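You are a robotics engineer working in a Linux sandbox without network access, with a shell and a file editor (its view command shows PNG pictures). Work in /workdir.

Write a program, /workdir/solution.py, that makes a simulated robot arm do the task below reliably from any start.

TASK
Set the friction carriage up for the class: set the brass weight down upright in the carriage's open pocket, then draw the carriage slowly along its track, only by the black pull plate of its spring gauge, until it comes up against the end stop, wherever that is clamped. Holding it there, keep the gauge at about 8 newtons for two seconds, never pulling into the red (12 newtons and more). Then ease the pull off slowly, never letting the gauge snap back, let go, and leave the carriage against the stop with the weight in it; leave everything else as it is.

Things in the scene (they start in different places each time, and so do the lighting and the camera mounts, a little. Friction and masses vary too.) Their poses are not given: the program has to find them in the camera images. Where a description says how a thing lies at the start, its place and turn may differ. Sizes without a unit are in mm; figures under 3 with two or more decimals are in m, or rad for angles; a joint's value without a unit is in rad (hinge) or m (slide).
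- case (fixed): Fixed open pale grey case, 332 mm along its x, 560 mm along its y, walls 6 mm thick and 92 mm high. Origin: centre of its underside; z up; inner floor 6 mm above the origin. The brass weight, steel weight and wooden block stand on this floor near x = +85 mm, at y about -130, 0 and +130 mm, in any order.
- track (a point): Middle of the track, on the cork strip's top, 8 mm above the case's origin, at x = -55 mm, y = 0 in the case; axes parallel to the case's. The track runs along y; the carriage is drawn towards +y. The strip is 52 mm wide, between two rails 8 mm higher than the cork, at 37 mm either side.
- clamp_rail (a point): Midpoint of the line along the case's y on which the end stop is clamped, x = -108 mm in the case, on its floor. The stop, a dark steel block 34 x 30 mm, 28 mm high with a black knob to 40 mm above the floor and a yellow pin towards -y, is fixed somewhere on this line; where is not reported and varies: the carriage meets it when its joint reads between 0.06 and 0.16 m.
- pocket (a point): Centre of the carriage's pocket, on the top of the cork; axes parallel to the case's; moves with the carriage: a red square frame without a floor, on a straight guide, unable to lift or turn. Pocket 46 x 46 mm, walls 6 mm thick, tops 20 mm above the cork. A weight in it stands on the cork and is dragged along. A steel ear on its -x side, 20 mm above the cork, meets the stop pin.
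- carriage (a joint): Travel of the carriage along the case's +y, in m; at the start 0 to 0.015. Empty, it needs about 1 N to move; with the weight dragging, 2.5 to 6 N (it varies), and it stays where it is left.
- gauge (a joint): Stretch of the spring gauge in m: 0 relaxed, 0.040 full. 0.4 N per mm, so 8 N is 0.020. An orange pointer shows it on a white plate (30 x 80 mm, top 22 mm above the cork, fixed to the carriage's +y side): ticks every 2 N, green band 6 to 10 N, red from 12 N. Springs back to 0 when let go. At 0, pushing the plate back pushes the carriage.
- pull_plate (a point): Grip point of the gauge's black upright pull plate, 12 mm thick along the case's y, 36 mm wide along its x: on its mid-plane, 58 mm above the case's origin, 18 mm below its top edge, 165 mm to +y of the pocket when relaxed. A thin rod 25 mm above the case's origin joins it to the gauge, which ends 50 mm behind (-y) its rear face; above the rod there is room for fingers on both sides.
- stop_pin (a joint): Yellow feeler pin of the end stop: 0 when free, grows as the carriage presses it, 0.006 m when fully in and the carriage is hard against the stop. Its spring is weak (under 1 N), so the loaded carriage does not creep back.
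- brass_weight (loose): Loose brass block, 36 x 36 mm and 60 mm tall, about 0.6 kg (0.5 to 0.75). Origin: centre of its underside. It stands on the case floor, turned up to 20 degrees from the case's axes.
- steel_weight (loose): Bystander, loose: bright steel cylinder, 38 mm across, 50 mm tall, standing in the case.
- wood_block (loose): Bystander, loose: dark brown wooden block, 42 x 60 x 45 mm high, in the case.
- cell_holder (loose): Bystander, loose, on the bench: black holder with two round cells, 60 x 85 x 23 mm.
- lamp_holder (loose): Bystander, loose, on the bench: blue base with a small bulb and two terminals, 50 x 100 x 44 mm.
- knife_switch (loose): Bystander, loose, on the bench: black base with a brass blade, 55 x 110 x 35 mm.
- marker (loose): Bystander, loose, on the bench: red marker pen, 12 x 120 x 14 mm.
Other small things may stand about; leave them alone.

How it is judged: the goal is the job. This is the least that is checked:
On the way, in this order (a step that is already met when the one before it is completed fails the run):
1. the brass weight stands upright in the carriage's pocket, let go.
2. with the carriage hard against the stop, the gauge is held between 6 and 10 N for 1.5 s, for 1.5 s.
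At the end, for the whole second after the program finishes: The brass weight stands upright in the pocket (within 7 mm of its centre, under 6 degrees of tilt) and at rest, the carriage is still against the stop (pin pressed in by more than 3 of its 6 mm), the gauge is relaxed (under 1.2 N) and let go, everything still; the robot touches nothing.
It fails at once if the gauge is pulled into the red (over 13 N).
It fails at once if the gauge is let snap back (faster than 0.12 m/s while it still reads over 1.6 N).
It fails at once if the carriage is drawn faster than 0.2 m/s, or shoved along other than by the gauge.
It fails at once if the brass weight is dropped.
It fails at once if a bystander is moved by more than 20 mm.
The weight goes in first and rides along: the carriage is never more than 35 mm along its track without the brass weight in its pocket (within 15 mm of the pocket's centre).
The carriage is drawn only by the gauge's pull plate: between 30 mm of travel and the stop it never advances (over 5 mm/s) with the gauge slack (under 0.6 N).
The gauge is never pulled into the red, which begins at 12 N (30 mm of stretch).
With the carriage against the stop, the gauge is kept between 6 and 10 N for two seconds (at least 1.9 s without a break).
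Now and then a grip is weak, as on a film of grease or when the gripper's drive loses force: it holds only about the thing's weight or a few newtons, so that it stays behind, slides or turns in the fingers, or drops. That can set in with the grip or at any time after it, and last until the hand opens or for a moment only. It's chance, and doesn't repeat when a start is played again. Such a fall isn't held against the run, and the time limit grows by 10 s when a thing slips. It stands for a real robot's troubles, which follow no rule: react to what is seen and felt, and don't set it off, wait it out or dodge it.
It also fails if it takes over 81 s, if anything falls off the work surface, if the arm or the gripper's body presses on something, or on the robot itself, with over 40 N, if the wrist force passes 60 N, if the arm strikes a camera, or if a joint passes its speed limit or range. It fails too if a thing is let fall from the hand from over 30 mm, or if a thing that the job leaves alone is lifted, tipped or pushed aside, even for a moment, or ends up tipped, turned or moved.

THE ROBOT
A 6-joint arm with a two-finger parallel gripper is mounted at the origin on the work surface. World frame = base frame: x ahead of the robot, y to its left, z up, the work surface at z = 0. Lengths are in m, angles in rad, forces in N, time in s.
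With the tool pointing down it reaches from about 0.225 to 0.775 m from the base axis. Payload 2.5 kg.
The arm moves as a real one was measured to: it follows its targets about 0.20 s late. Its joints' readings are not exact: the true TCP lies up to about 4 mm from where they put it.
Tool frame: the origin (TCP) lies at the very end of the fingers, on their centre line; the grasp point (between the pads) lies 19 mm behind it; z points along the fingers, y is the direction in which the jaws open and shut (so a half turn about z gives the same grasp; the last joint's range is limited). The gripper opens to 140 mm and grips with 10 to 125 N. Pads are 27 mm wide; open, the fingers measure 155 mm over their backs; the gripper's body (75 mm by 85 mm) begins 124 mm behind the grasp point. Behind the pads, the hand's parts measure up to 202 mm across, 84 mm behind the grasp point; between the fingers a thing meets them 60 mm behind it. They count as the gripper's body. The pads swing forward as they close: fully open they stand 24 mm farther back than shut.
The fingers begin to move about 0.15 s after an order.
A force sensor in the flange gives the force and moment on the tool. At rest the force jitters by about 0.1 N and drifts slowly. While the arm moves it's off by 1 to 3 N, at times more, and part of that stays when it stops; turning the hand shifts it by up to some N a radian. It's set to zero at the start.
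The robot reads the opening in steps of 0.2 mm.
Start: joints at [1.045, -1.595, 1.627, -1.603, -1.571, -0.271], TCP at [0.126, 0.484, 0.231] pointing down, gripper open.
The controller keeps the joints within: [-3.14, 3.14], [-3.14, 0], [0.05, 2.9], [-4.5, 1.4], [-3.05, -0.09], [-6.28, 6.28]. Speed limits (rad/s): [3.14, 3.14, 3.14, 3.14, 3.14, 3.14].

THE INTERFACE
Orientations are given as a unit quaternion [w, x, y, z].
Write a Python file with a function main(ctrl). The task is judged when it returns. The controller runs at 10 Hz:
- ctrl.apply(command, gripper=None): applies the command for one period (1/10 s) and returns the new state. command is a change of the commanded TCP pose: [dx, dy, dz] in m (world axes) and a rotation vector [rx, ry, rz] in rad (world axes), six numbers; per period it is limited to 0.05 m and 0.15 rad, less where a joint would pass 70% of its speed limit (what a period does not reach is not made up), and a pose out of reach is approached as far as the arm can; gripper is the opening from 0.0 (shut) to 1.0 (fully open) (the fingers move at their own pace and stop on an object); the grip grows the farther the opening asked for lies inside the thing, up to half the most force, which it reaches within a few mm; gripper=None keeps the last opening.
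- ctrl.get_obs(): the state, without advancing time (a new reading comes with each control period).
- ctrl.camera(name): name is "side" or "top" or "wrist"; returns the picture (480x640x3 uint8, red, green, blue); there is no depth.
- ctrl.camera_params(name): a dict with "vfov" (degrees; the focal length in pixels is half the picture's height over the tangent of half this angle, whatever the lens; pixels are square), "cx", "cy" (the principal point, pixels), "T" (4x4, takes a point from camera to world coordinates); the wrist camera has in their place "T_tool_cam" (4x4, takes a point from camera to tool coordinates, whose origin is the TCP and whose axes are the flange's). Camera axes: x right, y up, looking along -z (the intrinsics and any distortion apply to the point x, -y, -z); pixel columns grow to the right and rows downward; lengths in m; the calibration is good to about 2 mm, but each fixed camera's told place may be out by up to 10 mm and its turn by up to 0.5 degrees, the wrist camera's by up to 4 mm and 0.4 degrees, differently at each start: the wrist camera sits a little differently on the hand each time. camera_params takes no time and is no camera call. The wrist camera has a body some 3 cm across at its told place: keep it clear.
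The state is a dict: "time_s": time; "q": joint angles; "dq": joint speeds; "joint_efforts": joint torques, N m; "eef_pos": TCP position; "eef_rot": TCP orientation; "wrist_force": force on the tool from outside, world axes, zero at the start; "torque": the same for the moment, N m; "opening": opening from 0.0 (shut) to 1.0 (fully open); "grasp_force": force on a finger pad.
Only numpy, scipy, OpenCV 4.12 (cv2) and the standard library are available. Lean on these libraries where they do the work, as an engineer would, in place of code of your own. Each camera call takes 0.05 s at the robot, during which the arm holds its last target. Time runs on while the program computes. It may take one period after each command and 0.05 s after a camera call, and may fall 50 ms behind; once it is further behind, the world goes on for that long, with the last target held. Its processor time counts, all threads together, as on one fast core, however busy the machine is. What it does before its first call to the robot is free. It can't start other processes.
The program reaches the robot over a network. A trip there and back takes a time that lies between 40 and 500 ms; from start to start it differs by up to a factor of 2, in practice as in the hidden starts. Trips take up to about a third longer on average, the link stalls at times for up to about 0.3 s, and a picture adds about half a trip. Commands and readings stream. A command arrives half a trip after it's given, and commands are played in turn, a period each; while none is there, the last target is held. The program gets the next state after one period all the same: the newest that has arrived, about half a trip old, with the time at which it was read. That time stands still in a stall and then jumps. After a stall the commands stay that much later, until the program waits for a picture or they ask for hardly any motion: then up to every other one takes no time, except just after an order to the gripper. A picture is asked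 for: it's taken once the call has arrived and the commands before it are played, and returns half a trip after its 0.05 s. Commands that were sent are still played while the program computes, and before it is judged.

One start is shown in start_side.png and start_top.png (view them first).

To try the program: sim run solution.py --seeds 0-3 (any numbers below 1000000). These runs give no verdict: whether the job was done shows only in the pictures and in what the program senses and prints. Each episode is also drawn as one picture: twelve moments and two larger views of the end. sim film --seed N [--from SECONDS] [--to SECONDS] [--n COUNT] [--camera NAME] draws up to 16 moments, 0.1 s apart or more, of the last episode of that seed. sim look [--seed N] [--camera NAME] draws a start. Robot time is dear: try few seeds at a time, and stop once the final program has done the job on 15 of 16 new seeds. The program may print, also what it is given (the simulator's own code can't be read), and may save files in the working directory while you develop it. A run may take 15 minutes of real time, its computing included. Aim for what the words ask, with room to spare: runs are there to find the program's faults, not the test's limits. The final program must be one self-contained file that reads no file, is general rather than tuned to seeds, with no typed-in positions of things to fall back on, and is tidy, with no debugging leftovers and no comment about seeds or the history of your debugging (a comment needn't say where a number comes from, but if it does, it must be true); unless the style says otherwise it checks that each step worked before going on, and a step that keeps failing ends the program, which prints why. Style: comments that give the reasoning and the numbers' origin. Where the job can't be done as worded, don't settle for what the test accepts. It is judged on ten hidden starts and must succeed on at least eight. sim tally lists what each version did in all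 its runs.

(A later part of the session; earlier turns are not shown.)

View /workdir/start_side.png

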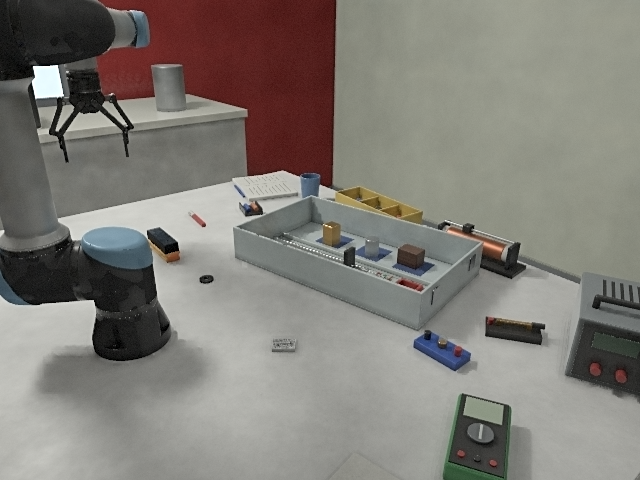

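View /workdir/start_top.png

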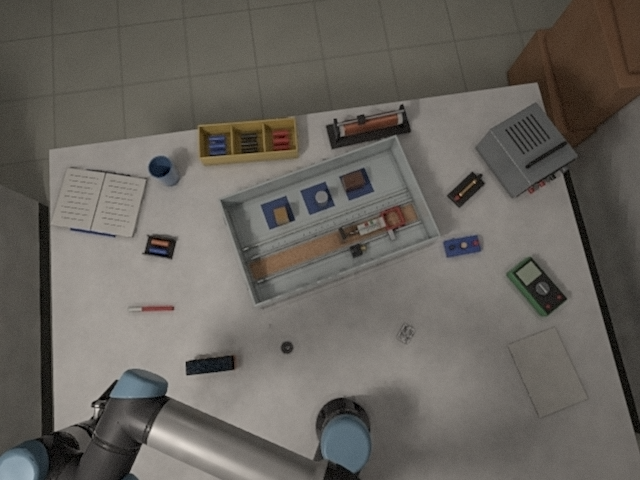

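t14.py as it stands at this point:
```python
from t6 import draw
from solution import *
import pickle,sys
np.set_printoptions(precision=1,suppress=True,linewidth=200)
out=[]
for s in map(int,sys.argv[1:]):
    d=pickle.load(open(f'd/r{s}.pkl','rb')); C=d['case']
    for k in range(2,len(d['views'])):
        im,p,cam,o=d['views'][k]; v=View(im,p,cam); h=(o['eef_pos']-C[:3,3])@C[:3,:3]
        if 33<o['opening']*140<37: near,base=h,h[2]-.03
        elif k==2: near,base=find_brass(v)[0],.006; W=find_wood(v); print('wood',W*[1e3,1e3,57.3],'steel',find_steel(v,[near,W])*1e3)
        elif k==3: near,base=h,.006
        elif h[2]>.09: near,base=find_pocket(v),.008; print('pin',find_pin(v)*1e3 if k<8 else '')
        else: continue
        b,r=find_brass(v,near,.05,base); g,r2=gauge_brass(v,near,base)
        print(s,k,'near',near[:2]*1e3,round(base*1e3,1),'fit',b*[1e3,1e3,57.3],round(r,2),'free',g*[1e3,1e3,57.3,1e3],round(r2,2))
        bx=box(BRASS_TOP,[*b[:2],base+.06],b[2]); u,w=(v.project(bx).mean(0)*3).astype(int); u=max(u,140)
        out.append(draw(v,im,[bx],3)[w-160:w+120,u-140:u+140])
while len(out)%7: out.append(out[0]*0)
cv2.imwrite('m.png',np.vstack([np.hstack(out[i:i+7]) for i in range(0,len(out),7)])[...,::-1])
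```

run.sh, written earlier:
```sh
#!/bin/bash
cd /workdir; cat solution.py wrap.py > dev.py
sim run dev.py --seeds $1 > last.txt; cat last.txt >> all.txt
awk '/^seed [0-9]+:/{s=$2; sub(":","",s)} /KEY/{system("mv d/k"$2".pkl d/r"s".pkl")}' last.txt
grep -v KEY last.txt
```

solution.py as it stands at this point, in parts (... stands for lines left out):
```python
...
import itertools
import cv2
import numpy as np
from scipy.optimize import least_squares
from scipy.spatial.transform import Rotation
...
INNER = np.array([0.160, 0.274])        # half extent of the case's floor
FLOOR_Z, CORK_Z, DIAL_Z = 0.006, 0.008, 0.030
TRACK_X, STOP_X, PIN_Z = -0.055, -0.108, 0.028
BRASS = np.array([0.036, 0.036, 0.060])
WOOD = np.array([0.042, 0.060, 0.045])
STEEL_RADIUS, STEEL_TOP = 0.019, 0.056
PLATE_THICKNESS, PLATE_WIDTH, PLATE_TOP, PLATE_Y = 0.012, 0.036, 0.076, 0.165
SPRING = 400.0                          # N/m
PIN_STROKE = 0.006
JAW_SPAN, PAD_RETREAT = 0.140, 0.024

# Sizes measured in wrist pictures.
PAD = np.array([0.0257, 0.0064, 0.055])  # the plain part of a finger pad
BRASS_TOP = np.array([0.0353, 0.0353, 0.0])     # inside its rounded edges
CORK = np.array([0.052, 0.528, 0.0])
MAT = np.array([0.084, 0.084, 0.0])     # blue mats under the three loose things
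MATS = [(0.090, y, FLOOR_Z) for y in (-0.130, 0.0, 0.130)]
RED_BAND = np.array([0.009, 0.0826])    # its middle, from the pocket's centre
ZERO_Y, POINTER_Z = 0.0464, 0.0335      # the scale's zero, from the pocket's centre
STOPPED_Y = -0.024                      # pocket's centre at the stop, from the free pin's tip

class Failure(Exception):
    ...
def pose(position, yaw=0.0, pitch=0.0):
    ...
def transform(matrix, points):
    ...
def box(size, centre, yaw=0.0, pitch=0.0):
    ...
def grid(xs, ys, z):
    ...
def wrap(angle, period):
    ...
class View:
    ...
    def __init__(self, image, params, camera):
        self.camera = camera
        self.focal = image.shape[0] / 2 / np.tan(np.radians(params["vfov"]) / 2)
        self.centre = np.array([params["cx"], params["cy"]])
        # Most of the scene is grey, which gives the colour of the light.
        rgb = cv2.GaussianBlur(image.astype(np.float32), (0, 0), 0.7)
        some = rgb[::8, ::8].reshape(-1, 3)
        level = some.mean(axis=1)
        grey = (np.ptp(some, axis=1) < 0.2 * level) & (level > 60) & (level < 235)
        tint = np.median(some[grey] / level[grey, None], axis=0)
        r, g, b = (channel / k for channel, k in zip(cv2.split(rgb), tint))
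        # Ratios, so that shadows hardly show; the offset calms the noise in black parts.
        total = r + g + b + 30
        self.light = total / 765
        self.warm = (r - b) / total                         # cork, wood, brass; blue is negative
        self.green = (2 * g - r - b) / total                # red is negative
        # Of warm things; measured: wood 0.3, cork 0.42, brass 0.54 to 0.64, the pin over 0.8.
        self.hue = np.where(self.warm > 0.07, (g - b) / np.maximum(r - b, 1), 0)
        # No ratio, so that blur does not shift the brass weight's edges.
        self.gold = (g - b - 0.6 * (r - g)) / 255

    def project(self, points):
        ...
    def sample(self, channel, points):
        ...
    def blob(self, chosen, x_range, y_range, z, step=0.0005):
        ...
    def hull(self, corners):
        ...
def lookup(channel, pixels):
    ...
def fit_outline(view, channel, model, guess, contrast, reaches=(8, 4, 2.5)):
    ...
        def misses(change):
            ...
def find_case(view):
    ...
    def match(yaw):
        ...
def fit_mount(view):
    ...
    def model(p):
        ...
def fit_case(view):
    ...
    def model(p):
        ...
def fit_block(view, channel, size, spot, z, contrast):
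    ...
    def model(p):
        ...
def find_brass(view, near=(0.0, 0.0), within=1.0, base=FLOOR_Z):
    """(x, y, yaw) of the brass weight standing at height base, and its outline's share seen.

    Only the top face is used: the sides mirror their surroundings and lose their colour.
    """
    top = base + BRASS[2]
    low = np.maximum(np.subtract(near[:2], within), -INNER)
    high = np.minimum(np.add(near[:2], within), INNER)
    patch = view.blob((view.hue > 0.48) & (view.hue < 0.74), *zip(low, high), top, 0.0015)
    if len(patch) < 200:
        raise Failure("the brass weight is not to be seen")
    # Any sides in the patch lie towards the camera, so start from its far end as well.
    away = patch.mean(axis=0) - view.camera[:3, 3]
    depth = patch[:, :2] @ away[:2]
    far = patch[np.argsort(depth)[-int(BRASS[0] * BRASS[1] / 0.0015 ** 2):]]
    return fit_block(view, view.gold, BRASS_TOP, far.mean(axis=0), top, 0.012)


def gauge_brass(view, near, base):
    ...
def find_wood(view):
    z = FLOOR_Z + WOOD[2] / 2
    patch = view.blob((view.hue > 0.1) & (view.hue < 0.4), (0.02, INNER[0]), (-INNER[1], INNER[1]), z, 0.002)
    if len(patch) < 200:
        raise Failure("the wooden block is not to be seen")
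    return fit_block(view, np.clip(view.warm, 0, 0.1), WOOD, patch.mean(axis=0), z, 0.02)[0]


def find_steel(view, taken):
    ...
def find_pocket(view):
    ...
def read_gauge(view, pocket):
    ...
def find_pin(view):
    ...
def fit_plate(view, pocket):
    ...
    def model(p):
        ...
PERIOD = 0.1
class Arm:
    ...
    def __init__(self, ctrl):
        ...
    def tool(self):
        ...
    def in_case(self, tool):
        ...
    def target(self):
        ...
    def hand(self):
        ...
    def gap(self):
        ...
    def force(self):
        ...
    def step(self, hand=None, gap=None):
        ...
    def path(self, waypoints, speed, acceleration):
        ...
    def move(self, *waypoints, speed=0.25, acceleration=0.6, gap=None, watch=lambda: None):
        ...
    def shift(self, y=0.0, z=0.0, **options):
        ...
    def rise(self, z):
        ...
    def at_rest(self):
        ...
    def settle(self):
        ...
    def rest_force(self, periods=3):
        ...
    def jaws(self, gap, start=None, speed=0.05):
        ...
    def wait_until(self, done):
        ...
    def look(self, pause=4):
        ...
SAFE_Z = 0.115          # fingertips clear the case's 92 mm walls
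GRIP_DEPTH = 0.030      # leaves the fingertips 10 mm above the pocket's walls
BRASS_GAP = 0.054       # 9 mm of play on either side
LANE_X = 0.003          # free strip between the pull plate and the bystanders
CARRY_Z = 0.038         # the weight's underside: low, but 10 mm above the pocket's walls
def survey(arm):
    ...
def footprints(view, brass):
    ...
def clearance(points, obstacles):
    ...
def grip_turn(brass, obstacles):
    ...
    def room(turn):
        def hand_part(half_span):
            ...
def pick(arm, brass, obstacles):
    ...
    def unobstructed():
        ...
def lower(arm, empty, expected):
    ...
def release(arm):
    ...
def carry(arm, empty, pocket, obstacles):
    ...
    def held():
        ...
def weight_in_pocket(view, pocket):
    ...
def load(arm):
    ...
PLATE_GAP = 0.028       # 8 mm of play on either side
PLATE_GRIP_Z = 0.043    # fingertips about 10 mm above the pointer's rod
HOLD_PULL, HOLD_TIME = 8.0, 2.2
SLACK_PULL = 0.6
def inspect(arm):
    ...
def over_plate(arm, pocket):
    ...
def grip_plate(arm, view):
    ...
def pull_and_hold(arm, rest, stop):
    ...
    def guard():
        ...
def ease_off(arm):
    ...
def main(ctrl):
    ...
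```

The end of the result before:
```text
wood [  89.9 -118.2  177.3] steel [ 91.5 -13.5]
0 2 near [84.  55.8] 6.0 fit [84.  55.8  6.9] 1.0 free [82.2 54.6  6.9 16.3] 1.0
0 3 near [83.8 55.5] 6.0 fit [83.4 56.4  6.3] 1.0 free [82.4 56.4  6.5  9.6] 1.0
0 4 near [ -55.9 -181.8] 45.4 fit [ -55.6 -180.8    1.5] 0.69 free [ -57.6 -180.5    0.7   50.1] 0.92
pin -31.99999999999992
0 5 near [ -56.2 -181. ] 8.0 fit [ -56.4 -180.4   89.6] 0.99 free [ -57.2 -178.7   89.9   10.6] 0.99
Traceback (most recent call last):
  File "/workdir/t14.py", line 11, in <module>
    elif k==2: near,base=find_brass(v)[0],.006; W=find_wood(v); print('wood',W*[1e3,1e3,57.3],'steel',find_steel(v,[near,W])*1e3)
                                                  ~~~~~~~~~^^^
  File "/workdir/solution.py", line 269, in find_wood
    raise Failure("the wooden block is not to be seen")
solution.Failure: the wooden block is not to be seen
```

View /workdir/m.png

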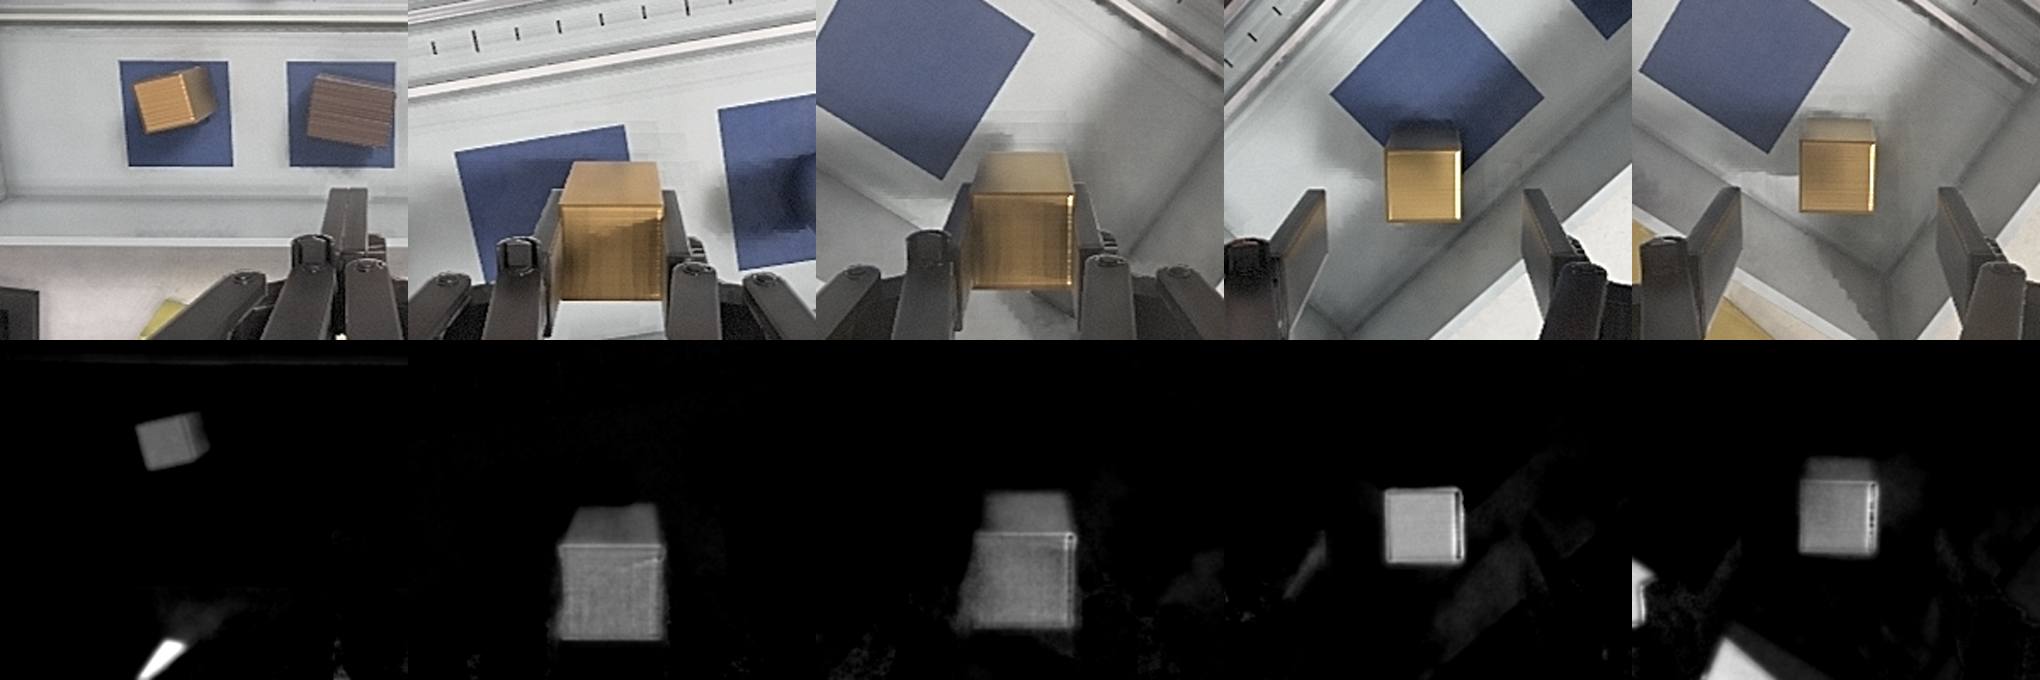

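```bash
cd /workdir; python3 - <<'E'
s=open('p1.py').read()
s=s.replace("np.where(self.warm > 0.07,","np.where(self.warm > 0.035,")
s=s.replace("(view.hue > 0.48) & (view.hue < 0.74)","(view.warm > 0.08) & (view.hue > 0.48) & (view.hue < 0.74)")
s=s.replace("(view.hue > 0.1) & (view.hue < 0.4)","(view.warm > 0.035) & (view.hue < 0.42)").replace("np.clip(view.warm, 0, 0.1), WOOD, patch.mean(axis=0), z, 0.02","np.clip(view.warm, 0, 0.07), WOOD, patch.mean(axis=0), z, 0.01")
s=s.replace("BRASS_TOP = np.array([0.0353, 0.0353, 0.0])     # inside its rounded edges\n","").replace("WOOD = np","BRASS_TOP = BRASS * [1, 1, 0]\nWOOD = np")
open('p1.py','w').write(s)
E
cat p1.py p2.py > solution.py; python3 t14.py 0 1 2 7 9
```

View /workdir/m.png

```text
wood [  88.4 -116.2  176.8] steel [ 91.5 -13.5]
0 2 near [84.  55.9] 6.0 fit [84.  55.8  7. ] 1.0 free [83.5 55.6  6.9  8.6] 1.0
0 3 near [83.8 55.5] 6.0 fit [83.5 56.4  6.6] 1.0 free [84.  56.4  6.4  4.1] 1.0
0 4 near [ -55.9 -181.8] 45.4 fit [ -55.6 -180.5    1.4] 0.85 free [ -56.  -180.5    0.8   46.4] 0.93
pin -31.99999999999992
0 5 near [ -56.2 -181. ] 8.0 fit [ -56.3 -180.3   90. ] 1.0 free [ -55.5 -182.    89.9    5.6] 0.99
wood [86.9  8.9 -9.8] steel [ 76.5 126. ]
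1 2 near [  70.9 -119.1] 6.0 fit [  70.9 -119.1   12.4] 1.0 free [  70.9 -119.1   12.5    6. ] 1.0
wood [  84.5 -129.6  167.2] steel [ 94.5 135. ]
2 2 near [75.  32.1] 6.0 fit [ 75.1  32.2 -10.6] 0.98 free [ 75.2  32.2 -10.5   4.7] 1.0
2 3 near [74.9 32.7] 6.0 fit [74.7 31.8 -9.9] 0.99 free [75.1 31.7 -9.9  4.5] 0.99
2 4 near [73.4 32.5] 37.2 fit [74.  32.6 -9.3] 0.53 free [74.4 32.5 -9.3 36.2] 0.58
wood [80.8 -2.2 20.7] steel [ 94.5 138. ]
7 2 near [ 110.2 -158.3] 6.0 fit [ 110.2 -158.3   46.4] 0.8 free [ 108.1 -153.9   46.3   16. ] 1.0
7 3 near [ 107.5 -157.7] 6.0 fit [ 107.8 -161.    46.5] 0.94 free [ 107.7 -160.7   46.7    6.6] 1.0
7 4 near [ 107.4 -161.4] 37.2 fit [ 106.4 -160.8   45.4] 0.85 free [ 106.8 -161.2   45.5   35.9] 0.86
7 5 near [ -55.8 -195.7] 37.4 fit [ -56.2 -195.9   89.3] 0.8 free [ -55.6 -195.2   93.8   34.6] 0.86
pin -35.99999999999992
7 6 near [ -56.8 -195.2] 8.0 fit [ -58.4 -193.3   91.8] 0.93 free [ -56.3 -197.3   93.3    2.3] 1.0
pin 
7 15 near [-55.9 -60. ] 8.0 fit [-57. -63.  90.] 0.97 free [-55.4 -66.6  89.7   3. ] 1.0
wood [  77.  -130.3  188.9] steel [73.5 10.5]
9 2 near [106.5 203.9] 6.0 fit [106.5 203.9  32.8] 0.93 free [107.1 205.4  33.1   3. ] 0.95
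9 3 near [106.9 206.5] 6.0 fit [106.8 204.4  32.3] 0.78 free [107.1 204.5  32.3   5. ] 0.78
9 4 near [107.1 204.7] 37.3 fit [106.  203.8  32.8] 0.57 free [106.9 204.5  32.6  34.7] 0.59
```

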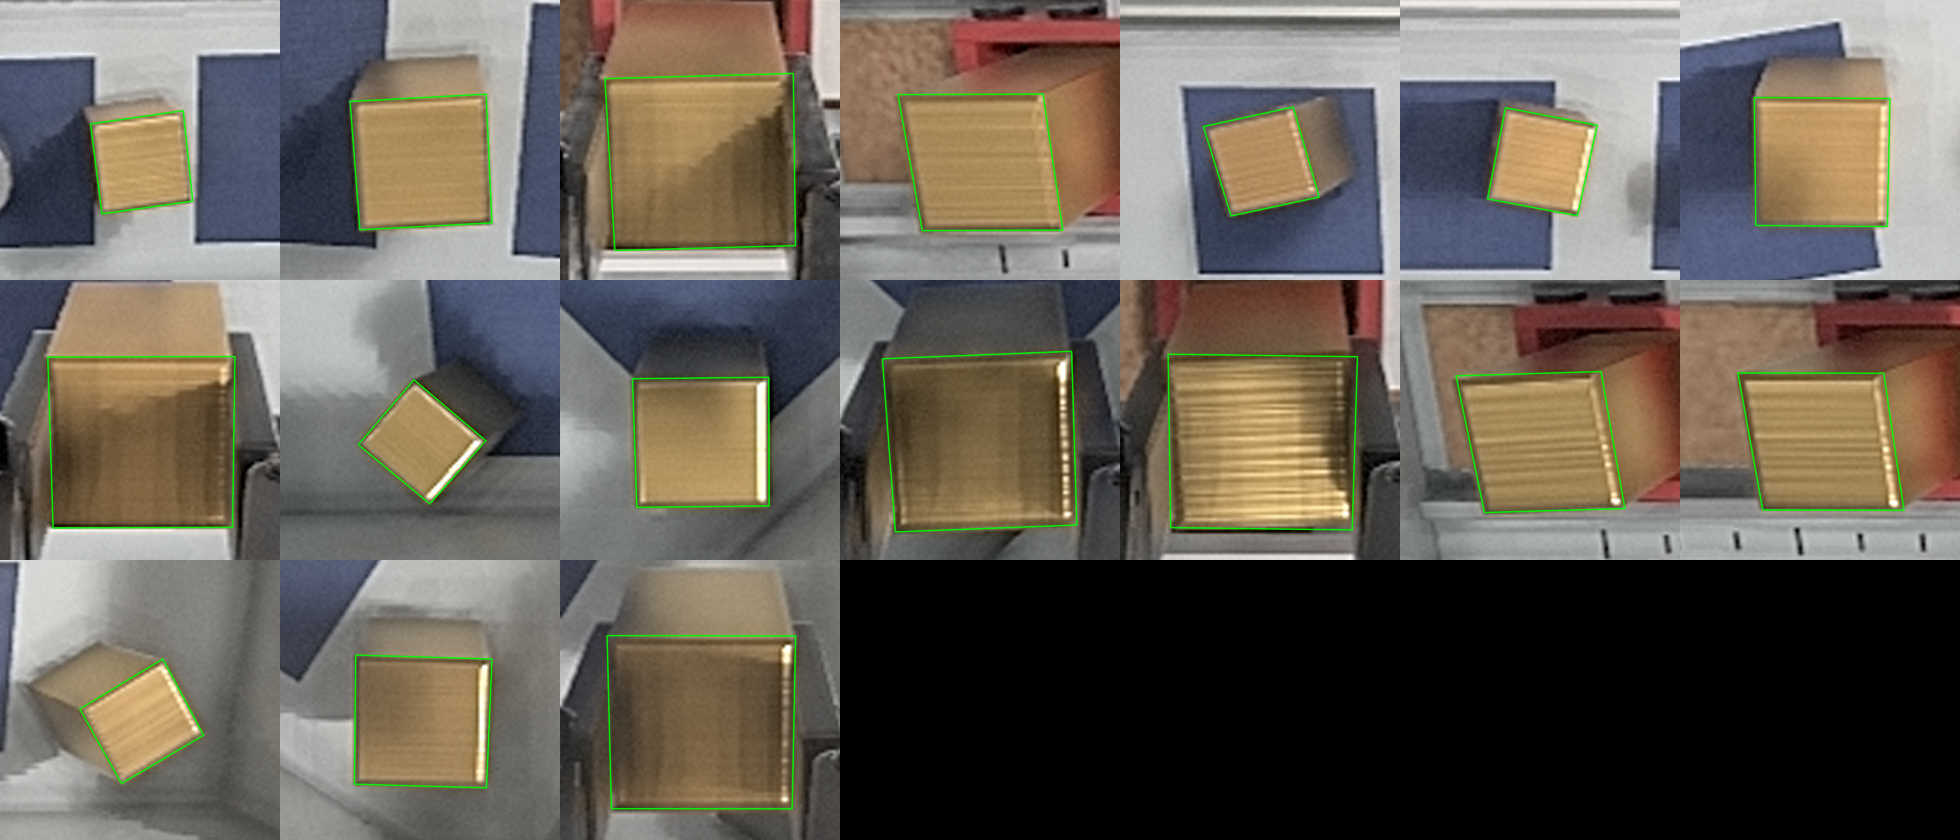

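```bash
cd /workdir; ./run.sh 1-6,8,9 | grep -v "drawn"
```

```text
seed 1: ran (41.25 s, 0.15 s of it while the program computed)
  peaks (forces smoothed over 0.04 s; joint_speed as a share of its limit): {'wrist_N': 10.48, 'joint_speed': 0.45}
  printed:
    survey [-0.0554 -0.1885] [ 0.0709 -0.1191  0.2153] 1.0
    room 0.060415374112793845 0.044515028141875065 0.21534376705137892
    hover [ 0.0693 -0.1202  0.2155] 1.0 (array([ 0.0703, -0.1201,  0.2139,  0.0029]), 1.0)
    lifted True [ 0.0669 -0.0924 -5.7067] (array([ 0.0692, -0.1194,  0.2279,  0.035 ]), 0.7053571428571429) [ 0.069  -0.1201  0.0674  0.2156]
    over [-0.0579 -0.1886] [ 1.7496 -1.1056 -5.3596] (array([-0.0525, -0.1885,  0.015 ,  0.0275]), 0.7102803738317757) [-0.0556 -0.1883  0.0676  0.0001]
    touch -0.00021813818186078998
    in pocket [-0.0011  0.0014] 0.9195402298850575
    plate 0.165176880166166 0.7101449275362319
    gauge 23.05 [-0.0569 -0.1881] 0.2711862644418656 [ 0.7238 10.21    1.1282] 0.011144000000000001 29.319623708724976
    gauge 27.9583 [-0.0565 -0.0973] 2.841894298274342 [ 4.2788  7.5623 -0.8783] 0.011144000000000001 29.112060070037842
    gauge 30.1583 [-0.0565 -0.0905] 6.424695150693978 [ 4.3304  3.6825 -1.804 ] 0.011144000000000001 29.059963524341583
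    gauge 31.1667 [-0.0564 -0.0905] 7.777713211265899 [ 4.5912  2.3199 -1.791 ] 0.011144000000000001 29.01761770248413
    gauge 33.975 [-0.0564 -0.0905] 7.774010731643194 [ 4.5096  2.0981 -1.8751] 0.011144000000000001 29.018623530864716
    Held 7.8 N against the stop. -0.0004102561525340387
    gauge 34.5833 [-0.0564 -0.0905] 7.781368364088364 [ 4.5001  2.2257 -1.6115] 0.011144000000000001 29.01845633983612
    gauge 36.8917 [-0.0564 -0.0909] 1.2067673505135303 [ 4.0941  9.285  -0.7766] 0.011144000000000001 29.436289072036743
    gauge 37.7917 [-0.0564 -0.0909] 0.6509826615360059 [ 4.382   9.7817 -0.7915] 0.011144000000000001 29.463768303394318
    in pocket [-0.001  -0.0029] 0.8539325842696629
    end -0.0003814140204700389 0.0685962782140438
seed 2: ran (42.64 s, 0.17 s of it while the program computed)
  peaks (forces smoothed over 0.04 s; joint_speed as a share of its limit): {'wrist_N': 9.78, 'joint_speed': 0.43}
  printed:
    survey [-0.0551 -0.187 ] [ 0.075   0.0321 -0.1844] 0.9642857142857143
    room 0.049757605162878804 0.040480636882693974 -0.18443881431142106
    hover [ 0.0747  0.0317 -0.1853] 0.9876543209876543 (array([ 0.0751,  0.0316, -0.1849,  0.0049]), 1.0)
    lifted True [ 0.2256 -0.0886 -7.2671] (array([ 0.0757,  0.0313, -0.1852,  0.0338]), 0.5315315315315315) [ 0.0742  0.0318  0.0671 -0.1853]
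    over [-0.0577 -0.1873] [ 0.1345  0.2778 -7.2355] (array([-0.0548, -0.187 ,  1.5758,  0.0354]), 0.7927927927927928) [-0.0554 -0.1867  0.0674 -0.0001]
    touch -0.0002483174198343943
    in pocket [-0.0008  0.002 ] 0.9885057471264368
    plate 0.16455147286447191 0.7571428571428571
    gauge 23.4667 [-0.0564 -0.1868] 0.44965299761005395 [-2.4553  2.2617  1.3165] 0.011144000000000001 29.371880292892456
    gauge 29.1583 [-0.0557 -0.0789] 3.2093559669552336 [ 3.685 -0.735 -1.581] 0.011144000000000001 29.016571640968323
    gauge 31.35 [-0.0557 -0.0697] 5.7943407706499395 [ 3.5544 -3.7391 -2.0646] 0.011144000000000001 28.91849309206009
    gauge 32.5417 [-0.0557 -0.0697] 7.892119330399132 [ 3.3727 -5.5025 -2.0645] 0.011144000000000001 28.843199014663696
    gauge 35.3333 [-0.0556 -0.0696] 7.927550383626941 [ 3.6999 -5.5371 -2.1933] 0.011144000000000001 28.844880759716034
    Held 7.9 N against the stop. 0.0008990014524329071
    gauge 35.925 [-0.0556 -0.0696] 7.92907360521839 [ 3.3712 -5.7314 -2.1405] 0.011144000000000001 28.84471893310547
    gauge 38.3167 [-0.0556 -0.0701] 1.2424026645370552 [ 3.2479  1.6766 -1.2161] 0.011144000000000001 29.37110424041748
    gauge 39.2083 [-0.0556 -0.0702] 0.6671787022698378 [ 3.1885  2.4594 -1.1728] 0.011144000000000001 29.406175911426544
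    in pocket [-0.0014 -0.0028] 0.9886363636363636
    end -0.0001435241543443211 0.0554182353515907
seed 3: ran (40.71 s, 0.16 s of it while the program computed)
  peaks (forces smoothed over 0.04 s; joint_speed as a share of its limit): {'wrist_N': 8.59, 'joint_speed': 0.44}
  printed:
    survey [-0.0557 -0.184 ] [ 0.0842 -0.132   0.1758] 1.0
    room 0.056229561381706636 0.0313517982890867 0.17584004089288574
    hover [ 0.083  -0.1332  0.1709] 1.0 (array([ 0.0838, -0.1331,  0.169 ,  0.0033]), 1.0)
    lifted True [-0.1061  0.0402 -6.9091] (array([ 0.0846, -0.1322,  0.1845,  0.0314]), 0.6486486486486487) [ 0.0826 -0.133   0.0671  0.1708]
    over [-0.0572 -0.1842] [-0.1636  0.1763 -7.1364] (array([-0.0557, -0.183 ,  1.5899,  0.0355]), 0.6991150442477876) [-0.0559 -0.1837  0.0674 -0.0001]
    touch -0.0002326748380106769
    in pocket [-0.0009  0.0011] 0.9887640449438202
    plate 0.16544230677612534 0.7971014492753623
    gauge 22.7333 [-0.0566 -0.1839] 0.3031398678115953 [-3.2765 -0.8913  0.9329] 0.011144000000000001 29.32568371295929
    gauge 27.525 [-0.0564 -0.0967] 2.871173960965698 [-0.7026 -3.8402 -1.9681] 0.011144000000000001 29.14469003677368
    gauge 29.7083 [-0.0563 -0.09  ] 6.458444519819049 [-0.2121 -7.117  -2.2574] 0.011144000000000001 29.111925065517426
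    gauge 30.7 [-0.0563 -0.0899] 7.777239572014119 [-0.2041 -8.6717 -2.7745] 0.011144000000000001 29.093782603740692
    gauge 33.4917 [-0.0563 -0.0899] 7.773301306483554 [-0.3335 -8.5299 -2.7551] 0.011144000000000001 29.09515231847763
    Held 7.8 N against the stop. -0.00044284743459045706
    gauge 34.0917 [-0.0563 -0.0899] 7.744332116836125 [-0.5176 -8.7432 -2.7285] 0.011144000000000001 29.095017313957214
    gauge 36.3833 [-0.0563 -0.0903] 1.1676486565027235 [-0.6187 -1.3528 -0.9809] 0.011144000000000001 29.4636332988739
    gauge 37.275 [-0.0565 -0.0903] 0.718062015045635 [-0.8678 -0.8973 -0.8241] 0.011144000000000001 29.49020951986313
    in pocket [-0.0005 -0.0037] 0.9887640449438202
    end -0.00027013216064951384 -0.12727183542328355
seed 4: ran (40.52 s, 0.22 s of it while the program computed)
  peaks (forces smoothed over 0.04 s; joint_speed as a share of its limit): {'wrist_N': 9.28, 'joint_speed': 0.45}
  printed:
    survey [-0.0556 -0.1883] [0.0644 0.0252 0.0821] 0.9821428571428571
    room 0.04775524266147409 0.05165239867313341 0.08207287139959318
    hover [0.0637 0.026  1.6418] 0.8271604938271605 (array([ 0.0659,  0.0258,  1.6612, -0.0013]), 0.9493670886075949)
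    lifted True [-0.4565 -0.1709 -5.7163] (array([0.0633, 0.0264, 0.0649, 0.0371]), 0.6875) [0.0634 0.026  0.0674 0.071 ]
    over [-0.0581 -0.1886] [ 0.0973 -0.2356 -5.4221] (array([-0.0542, -0.187 ,  0.0124,  0.0324]), 0.7339449541284404) [-0.0557 -0.1881  0.0676 -0.    ]
    touch -0.00021010046516044267
    in pocket [-0.0006  0.0006] 0.7906976744186046
    plate 0.16526270968792195 0.7313432835820896
    gauge 22.8083 [-0.0567 -0.1879] 0.5858144050619218 [ 5.5285 -0.1327  1.4886] 0.011144000000000001 29.27438199520111
    gauge 27.5583 [-0.0565 -0.1013] 3.036357009350141 [ 8.9606 -2.5109  0.1202] 0.011144000000000001 29.102447032928467
    gauge 29.7167 [-0.0562 -0.0941] 6.448645131470708 [ 8.9606 -6.3315 -0.7518] 0.011144000000000001 29.05550390481949
    gauge 30.6667 [-0.0561 -0.0939] 7.697851743376906 [ 8.9822 -7.2496 -0.9415] 0.011144000000000001 29.015817046165466
    gauge 33.4167 [-0.0561 -0.0939] 7.743230303209987 [ 9.1042 -7.1229 -1.0035] 0.011144000000000001 29.016294479370117
    Held 7.7 N against the stop. -0.0004359923790588638
    gauge 33.9667 [-0.056  -0.0939] 7.727095009124918 [ 9.0641 -7.2971 -0.8753] 0.011144000000000001 29.01531994342804
    gauge 36.2167 [-0.0562 -0.0944] 1.2015593386900345 [ 8.8117 -0.5068 -0.0219] 0.011144000000000001 29.4258052110672
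    gauge 37.075 [-0.0562 -0.0944] 0.7436505717336593 [9.3308 0.2732 0.0334] 0.011144000000000001 29.44913685321808
    in pocket [-0.0004 -0.0027] 0.7586206896551724
    end -0.0003138172930014088 0.25347407031194186
seed 5: ran (40.51 s, 0.21 s of it while the program computed)
  peaks (forces smoothed over 0.04 s; joint_speed as a share of its limit): {'wrist_N': 7.95, 'joint_speed': 0.43}
  printed:
    survey [-0.0551 -0.1907] [ 0.1099 -0.141   1.6483] 1.0
    room 0.033810375089890515 0.006185520405976294 0.07748331253160856
    hover [ 0.1093 -0.1431  0.0792] 1.0 (array([ 0.1105, -0.1432,  0.0809,  0.0018]), 1.0)
    lifted True [ 0.1439  0.2862 -5.4814] (array([ 0.1089, -0.1418,  0.0876,  0.0363]), 0.75) [ 0.109  -0.143   0.0673  0.0792]
    over [-0.0568 -0.1918] [ 0.5282  0.2073 -5.469 ] (array([-0.0551, -0.1896,  0.0079,  0.0364]), 0.6517857142857143) [-0.0552 -0.1906  0.0676 -0.0001]
    touch -0.0004572941244106038
    in pocket [-0.0012  0.0022] 0.9885057471264368
    plate 0.16476674506711447 0.8088235294117647
    gauge 22.3333 [-0.0565 -0.1912] 0.49910840469412443 [-1.6569 -5.5399  1.3531] 0.011144000000000001 28.963046371936798
    gauge 27.175 [-0.0561 -0.1023] 2.8983052873428616 [-0.6417 -8.2221  1.0097] 0.011144000000000001 28.931860327720642
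    gauge 29.325 [-0.0561 -0.0944] 5.982585010213632 [ -0.6438 -11.4339   1.0279] 0.011144000000000001 28.93254518508911
    gauge 30.475 [-0.056  -0.0943] 7.796320403998467 [ -0.8838 -13.311    0.909 ] 0.011144000000000001 28.902144134044647
    gauge 33.3167 [-0.056  -0.0943] 7.81697158334523 [ -0.6205 -13.0873   0.9273] 0.011144000000000001 28.902256786823273
    Held 7.8 N against the stop. 0.0005947514281303967
    gauge 33.8667 [-0.056  -0.0943] 7.836027875975206 [ -0.6403 -12.9969   0.8185] 0.011144000000000001 28.9022433757782
    gauge 36.2167 [-0.056  -0.0947] 1.1841914281229655 [-0.4387 -5.9748  1.1891] 0.011144000000000001 29.209053218364716
    gauge 37.0667 [-0.0561 -0.0947] 0.6722527890998523 [-0.4996 -5.6901  1.188 ] 0.011144000000000001 29.224447309970856
    in pocket [-0.0012 -0.0028] 0.9550561797752809
    end -0.00010906456895472261 0.03510444013102035
seed 6: ran (41.32 s, 0.2 s of it while the program computed)
  peaks (forces smoothed over 0.04 s; joint_speed as a share of its limit): {'wrist_N': 8.69, 'joint_speed': 0.44}
  printed:
    survey [-0.056  -0.1913] [ 0.0729  0.0244 -0.4149] 1.0
    room 0.039692951560300185 0.043588695530245705 -0.4148988512860067
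    hover [ 0.0719  0.0244 -0.4114] 1.0 (array([ 0.0718,  0.0244, -0.4114,  0.0064]), 1.0)
    lifted True [-0.0485 -0.3929 -7.7434] (array([ 0.0704,  0.0257, -0.405 ,  0.04  ]), 0.6495726495726496) [ 0.0714  0.0245  0.0671 -0.4113]
    over [-0.0579 -0.1914] [-0.9421 -2.3049 -7.11  ] (array([-0.0566, -0.1898,  0.0123,  0.0376]), 0.7478260869565218) [-0.0562 -0.191   0.0674  0.0001]
    touch -0.00017089337823693318
    in pocket [-0.0005  0.0015] 0.7840909090909091
    plate 0.16538491203792371 0.8428571428571429
    gauge 22.8667 [-0.0568 -0.1908] 0.4623355591851457 [-7.8806 -4.2834  1.2868] 0.011144000000000001 29.317461848258972
    gauge 28.4083 [-0.0564 -0.0842] 3.2315158525598418 [-4.0267 -7.2778 -0.6361] 0.011144000000000001 29.123252034187317
    gauge 30.55 [-0.0565 -0.0759] 6.242796347356588 [ -4.0275 -10.7214  -0.9734] 0.011144000000000001 29.095873832702637
    gauge 31.5917 [-0.0565 -0.0759] 7.719792500573659 [ -4.4746 -12.1319  -1.3797] 0.011144000000000001 29.05735194683075
    gauge 34.3333 [-0.0565 -0.0759] 7.713146398120122 [ -4.3958 -12.1351  -0.9337] 0.011144000000000001 29.057419896125793
    Held 7.7 N against the stop. 0.00012508859152700336
    gauge 34.875 [-0.0565 -0.0759] 7.718141013773512 [ -4.422  -12.0886  -1.2154] 0.011144000000000001 29.057809710502625
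    gauge 37.1167 [-0.0562 -0.0763] 1.215743049999172 [-3.6325 -5.1771 -0.4951] 0.011144000000000001 29.443697333335876
    gauge 37.95 [-0.0565 -0.0763] 0.688011866691632 [-4.2928 -4.5829 -0.3667] 0.011144000000000001 29.46876436471939
    in pocket [-0.0127  1.4954] 0.0
    end -0.00046907405087917575 0.1638496008558604
seed 8: ran (40.78 s, 0.21 s of it while the program computed)
  peaks (forces smoothed over 0.04 s; joint_speed as a share of its limit): {'wrist_N': 8.53, 'joint_speed': 0.45}
  printed:
    survey [-0.0556 -0.1849] [ 0.1015 -0.1326 -0.5271] 1.0
    room 0.0287104439528848 0.016568042874905 -0.52708653693086
    hover [ 0.0998 -0.1355  1.0437] 0.9634146341463414 (array([ 0.1007, -0.1363,  1.0444,  0.0018]), 1.0)
    lifted True [-0.1363  0.3237 -7.6572] (array([ 0.099 , -0.137 , -0.5292,  0.0349]), 0.7876106194690266) [ 0.0993 -0.1354  0.0671 -0.5271]
    over [-0.0583 -0.1858] [ 2.2805  2.8295 -7.584 ] (array([-0.0552, -0.1861,  0.0275,  0.0352]), 0.6964285714285714) [-0.0558 -0.1847  0.0675 -0.    ]
    touch -0.0003965186589009323
    in pocket [-0.0016  0.0022] 0.7954545454545454
    plate 0.16524005687083132 0.8428571428571429
    gauge 22.9083 [-0.0566 -0.1851] 0.78375502014235 [10.033   2.5453  1.6285] 0.011144000000000001 29.445591866970062
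    gauge 27.475 [-0.056  -0.1015] 3.1294351011681245 [14.4039  0.0121 -0.9589] 0.011144000000000001 29.183161854743958
    gauge 29.6417 [-0.056  -0.0937] 6.362493399494067 [14.5327 -3.4989 -1.4461] 0.011144000000000001 29.08260852098465
    gauge 30.7083 [-0.056  -0.0936] 7.901661729059476 [14.9227 -4.8786 -1.3237] 0.011144000000000001 29.032935798168182
    gauge 33.5833 [-0.056  -0.0937] 7.931187740806853 [14.9813 -5.218  -1.5822] 0.011144000000000001 29.03219997882843
    Held 7.9 N against the stop. -0.0001778295664408569
    gauge 34.15 [-0.056  -0.0937] 7.902278259858964 [14.6469 -5.3047 -1.4503] 0.011144000000000001 29.031587541103363
    gauge 36.5167 [-0.0561 -0.0942] 1.1416434396067288 [14.468   2.3067 -0.6087] 0.011144000000000001 29.532997012138367
    gauge 37.3833 [-0.0563 -0.0942] 0.5572713478507191 [14.3254  2.8335 -0.3909] 0.011144000000000001 29.56447273492813
    in pocket [-0.0017 -0.0028] 0.8202247191011236
    end -0.00034410663259833163 0.4589013078784584
seed 9: ran (43.63 s, 0.26 s of it while the program computed)
  peaks (forces smoothed over 0.04 s; joint_speed as a share of its limit): {'wrist_N': 9.4, 'joint_speed': 0.44}
  printed:
    survey [-0.0551 -0.1809] [0.1064 0.2038 0.5725] 0.8909090909090909
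    room 0.022787454579125593 0.012571088882436202 0.5724776050265588
    hover [0.1065 0.2043 0.5652] 0.8780487804878049 (array([0.1071, 0.2046, 0.5718, 0.0034]), 0.8888888888888888)
    lifted True [ 0.3963  0.0196 -5.7602] (array([0.1074, 0.2057, 0.5702, 0.0324]), 0.5315315315315315) [0.1061 0.2044 0.0672 0.5652]
    over [-0.0556 -0.182 ] [ 2.4282  0.3895 -5.2651] (array([-0.0534, -0.1801,  1.5699,  0.0337]), 0.6396396396396397) [-0.0552 -0.1807  0.0675 -0.0001]
    touch 0.00022924596360730104
    in pocket [-0.      0.0022] 0.9659090909090909
    plate 0.16498005584605524 0.8529411764705882
    gauge 24.5667 [-0.0553 -0.1813] 0.4806216583090936 [-3.5283  4.2379  0.9421] 0.011144000000000001 28.410553336143494
    gauge 30.5083 [-0.0553 -0.0631] 2.485028806716705 [-0.7494  2.5726 -2.4875] 0.011144000000000001 28.181782364845276
    gauge 32.6583 [-0.0554 -0.0569] 6.06795002197183 [-0.349  -1.5796 -4.2542] 0.011144000000000001 28.11100959777832
    gauge 33.7 [-0.0554 -0.0567] 7.820284345290046 [-0.3319 -3.3399 -4.6525] 0.011144000000000001 28.06637406349182
    gauge 36.5417 [-0.0554 -0.0567] 7.840356242674522 [-0.3702 -3.2676 -4.7727] 0.011144000000000001 28.06567668914795
    Held 7.8 N against the stop. 0.000322726850562019
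    gauge 37.0833 [-0.0554 -0.0566] 7.838558806111694 [-0.3745 -3.3935 -4.5595] 0.011144000000000001 28.065724968910217
    gauge 39.425 [-0.0553 -0.0572] 1.2242009565540395 [-0.9012  3.9868 -1.8248] 0.011144000000000001 28.503017127513885
    gauge 40.2667 [-0.0553 -0.0573] 0.7036090814348565 [-1.0295  4.5671 -1.755 ] 0.011144000000000001 28.537405729293823
    in pocket [ 0.0001 -0.0028] 0.9887640449438202
    end -0.0003832996935604696 -0.02414352075916065
8 run
```

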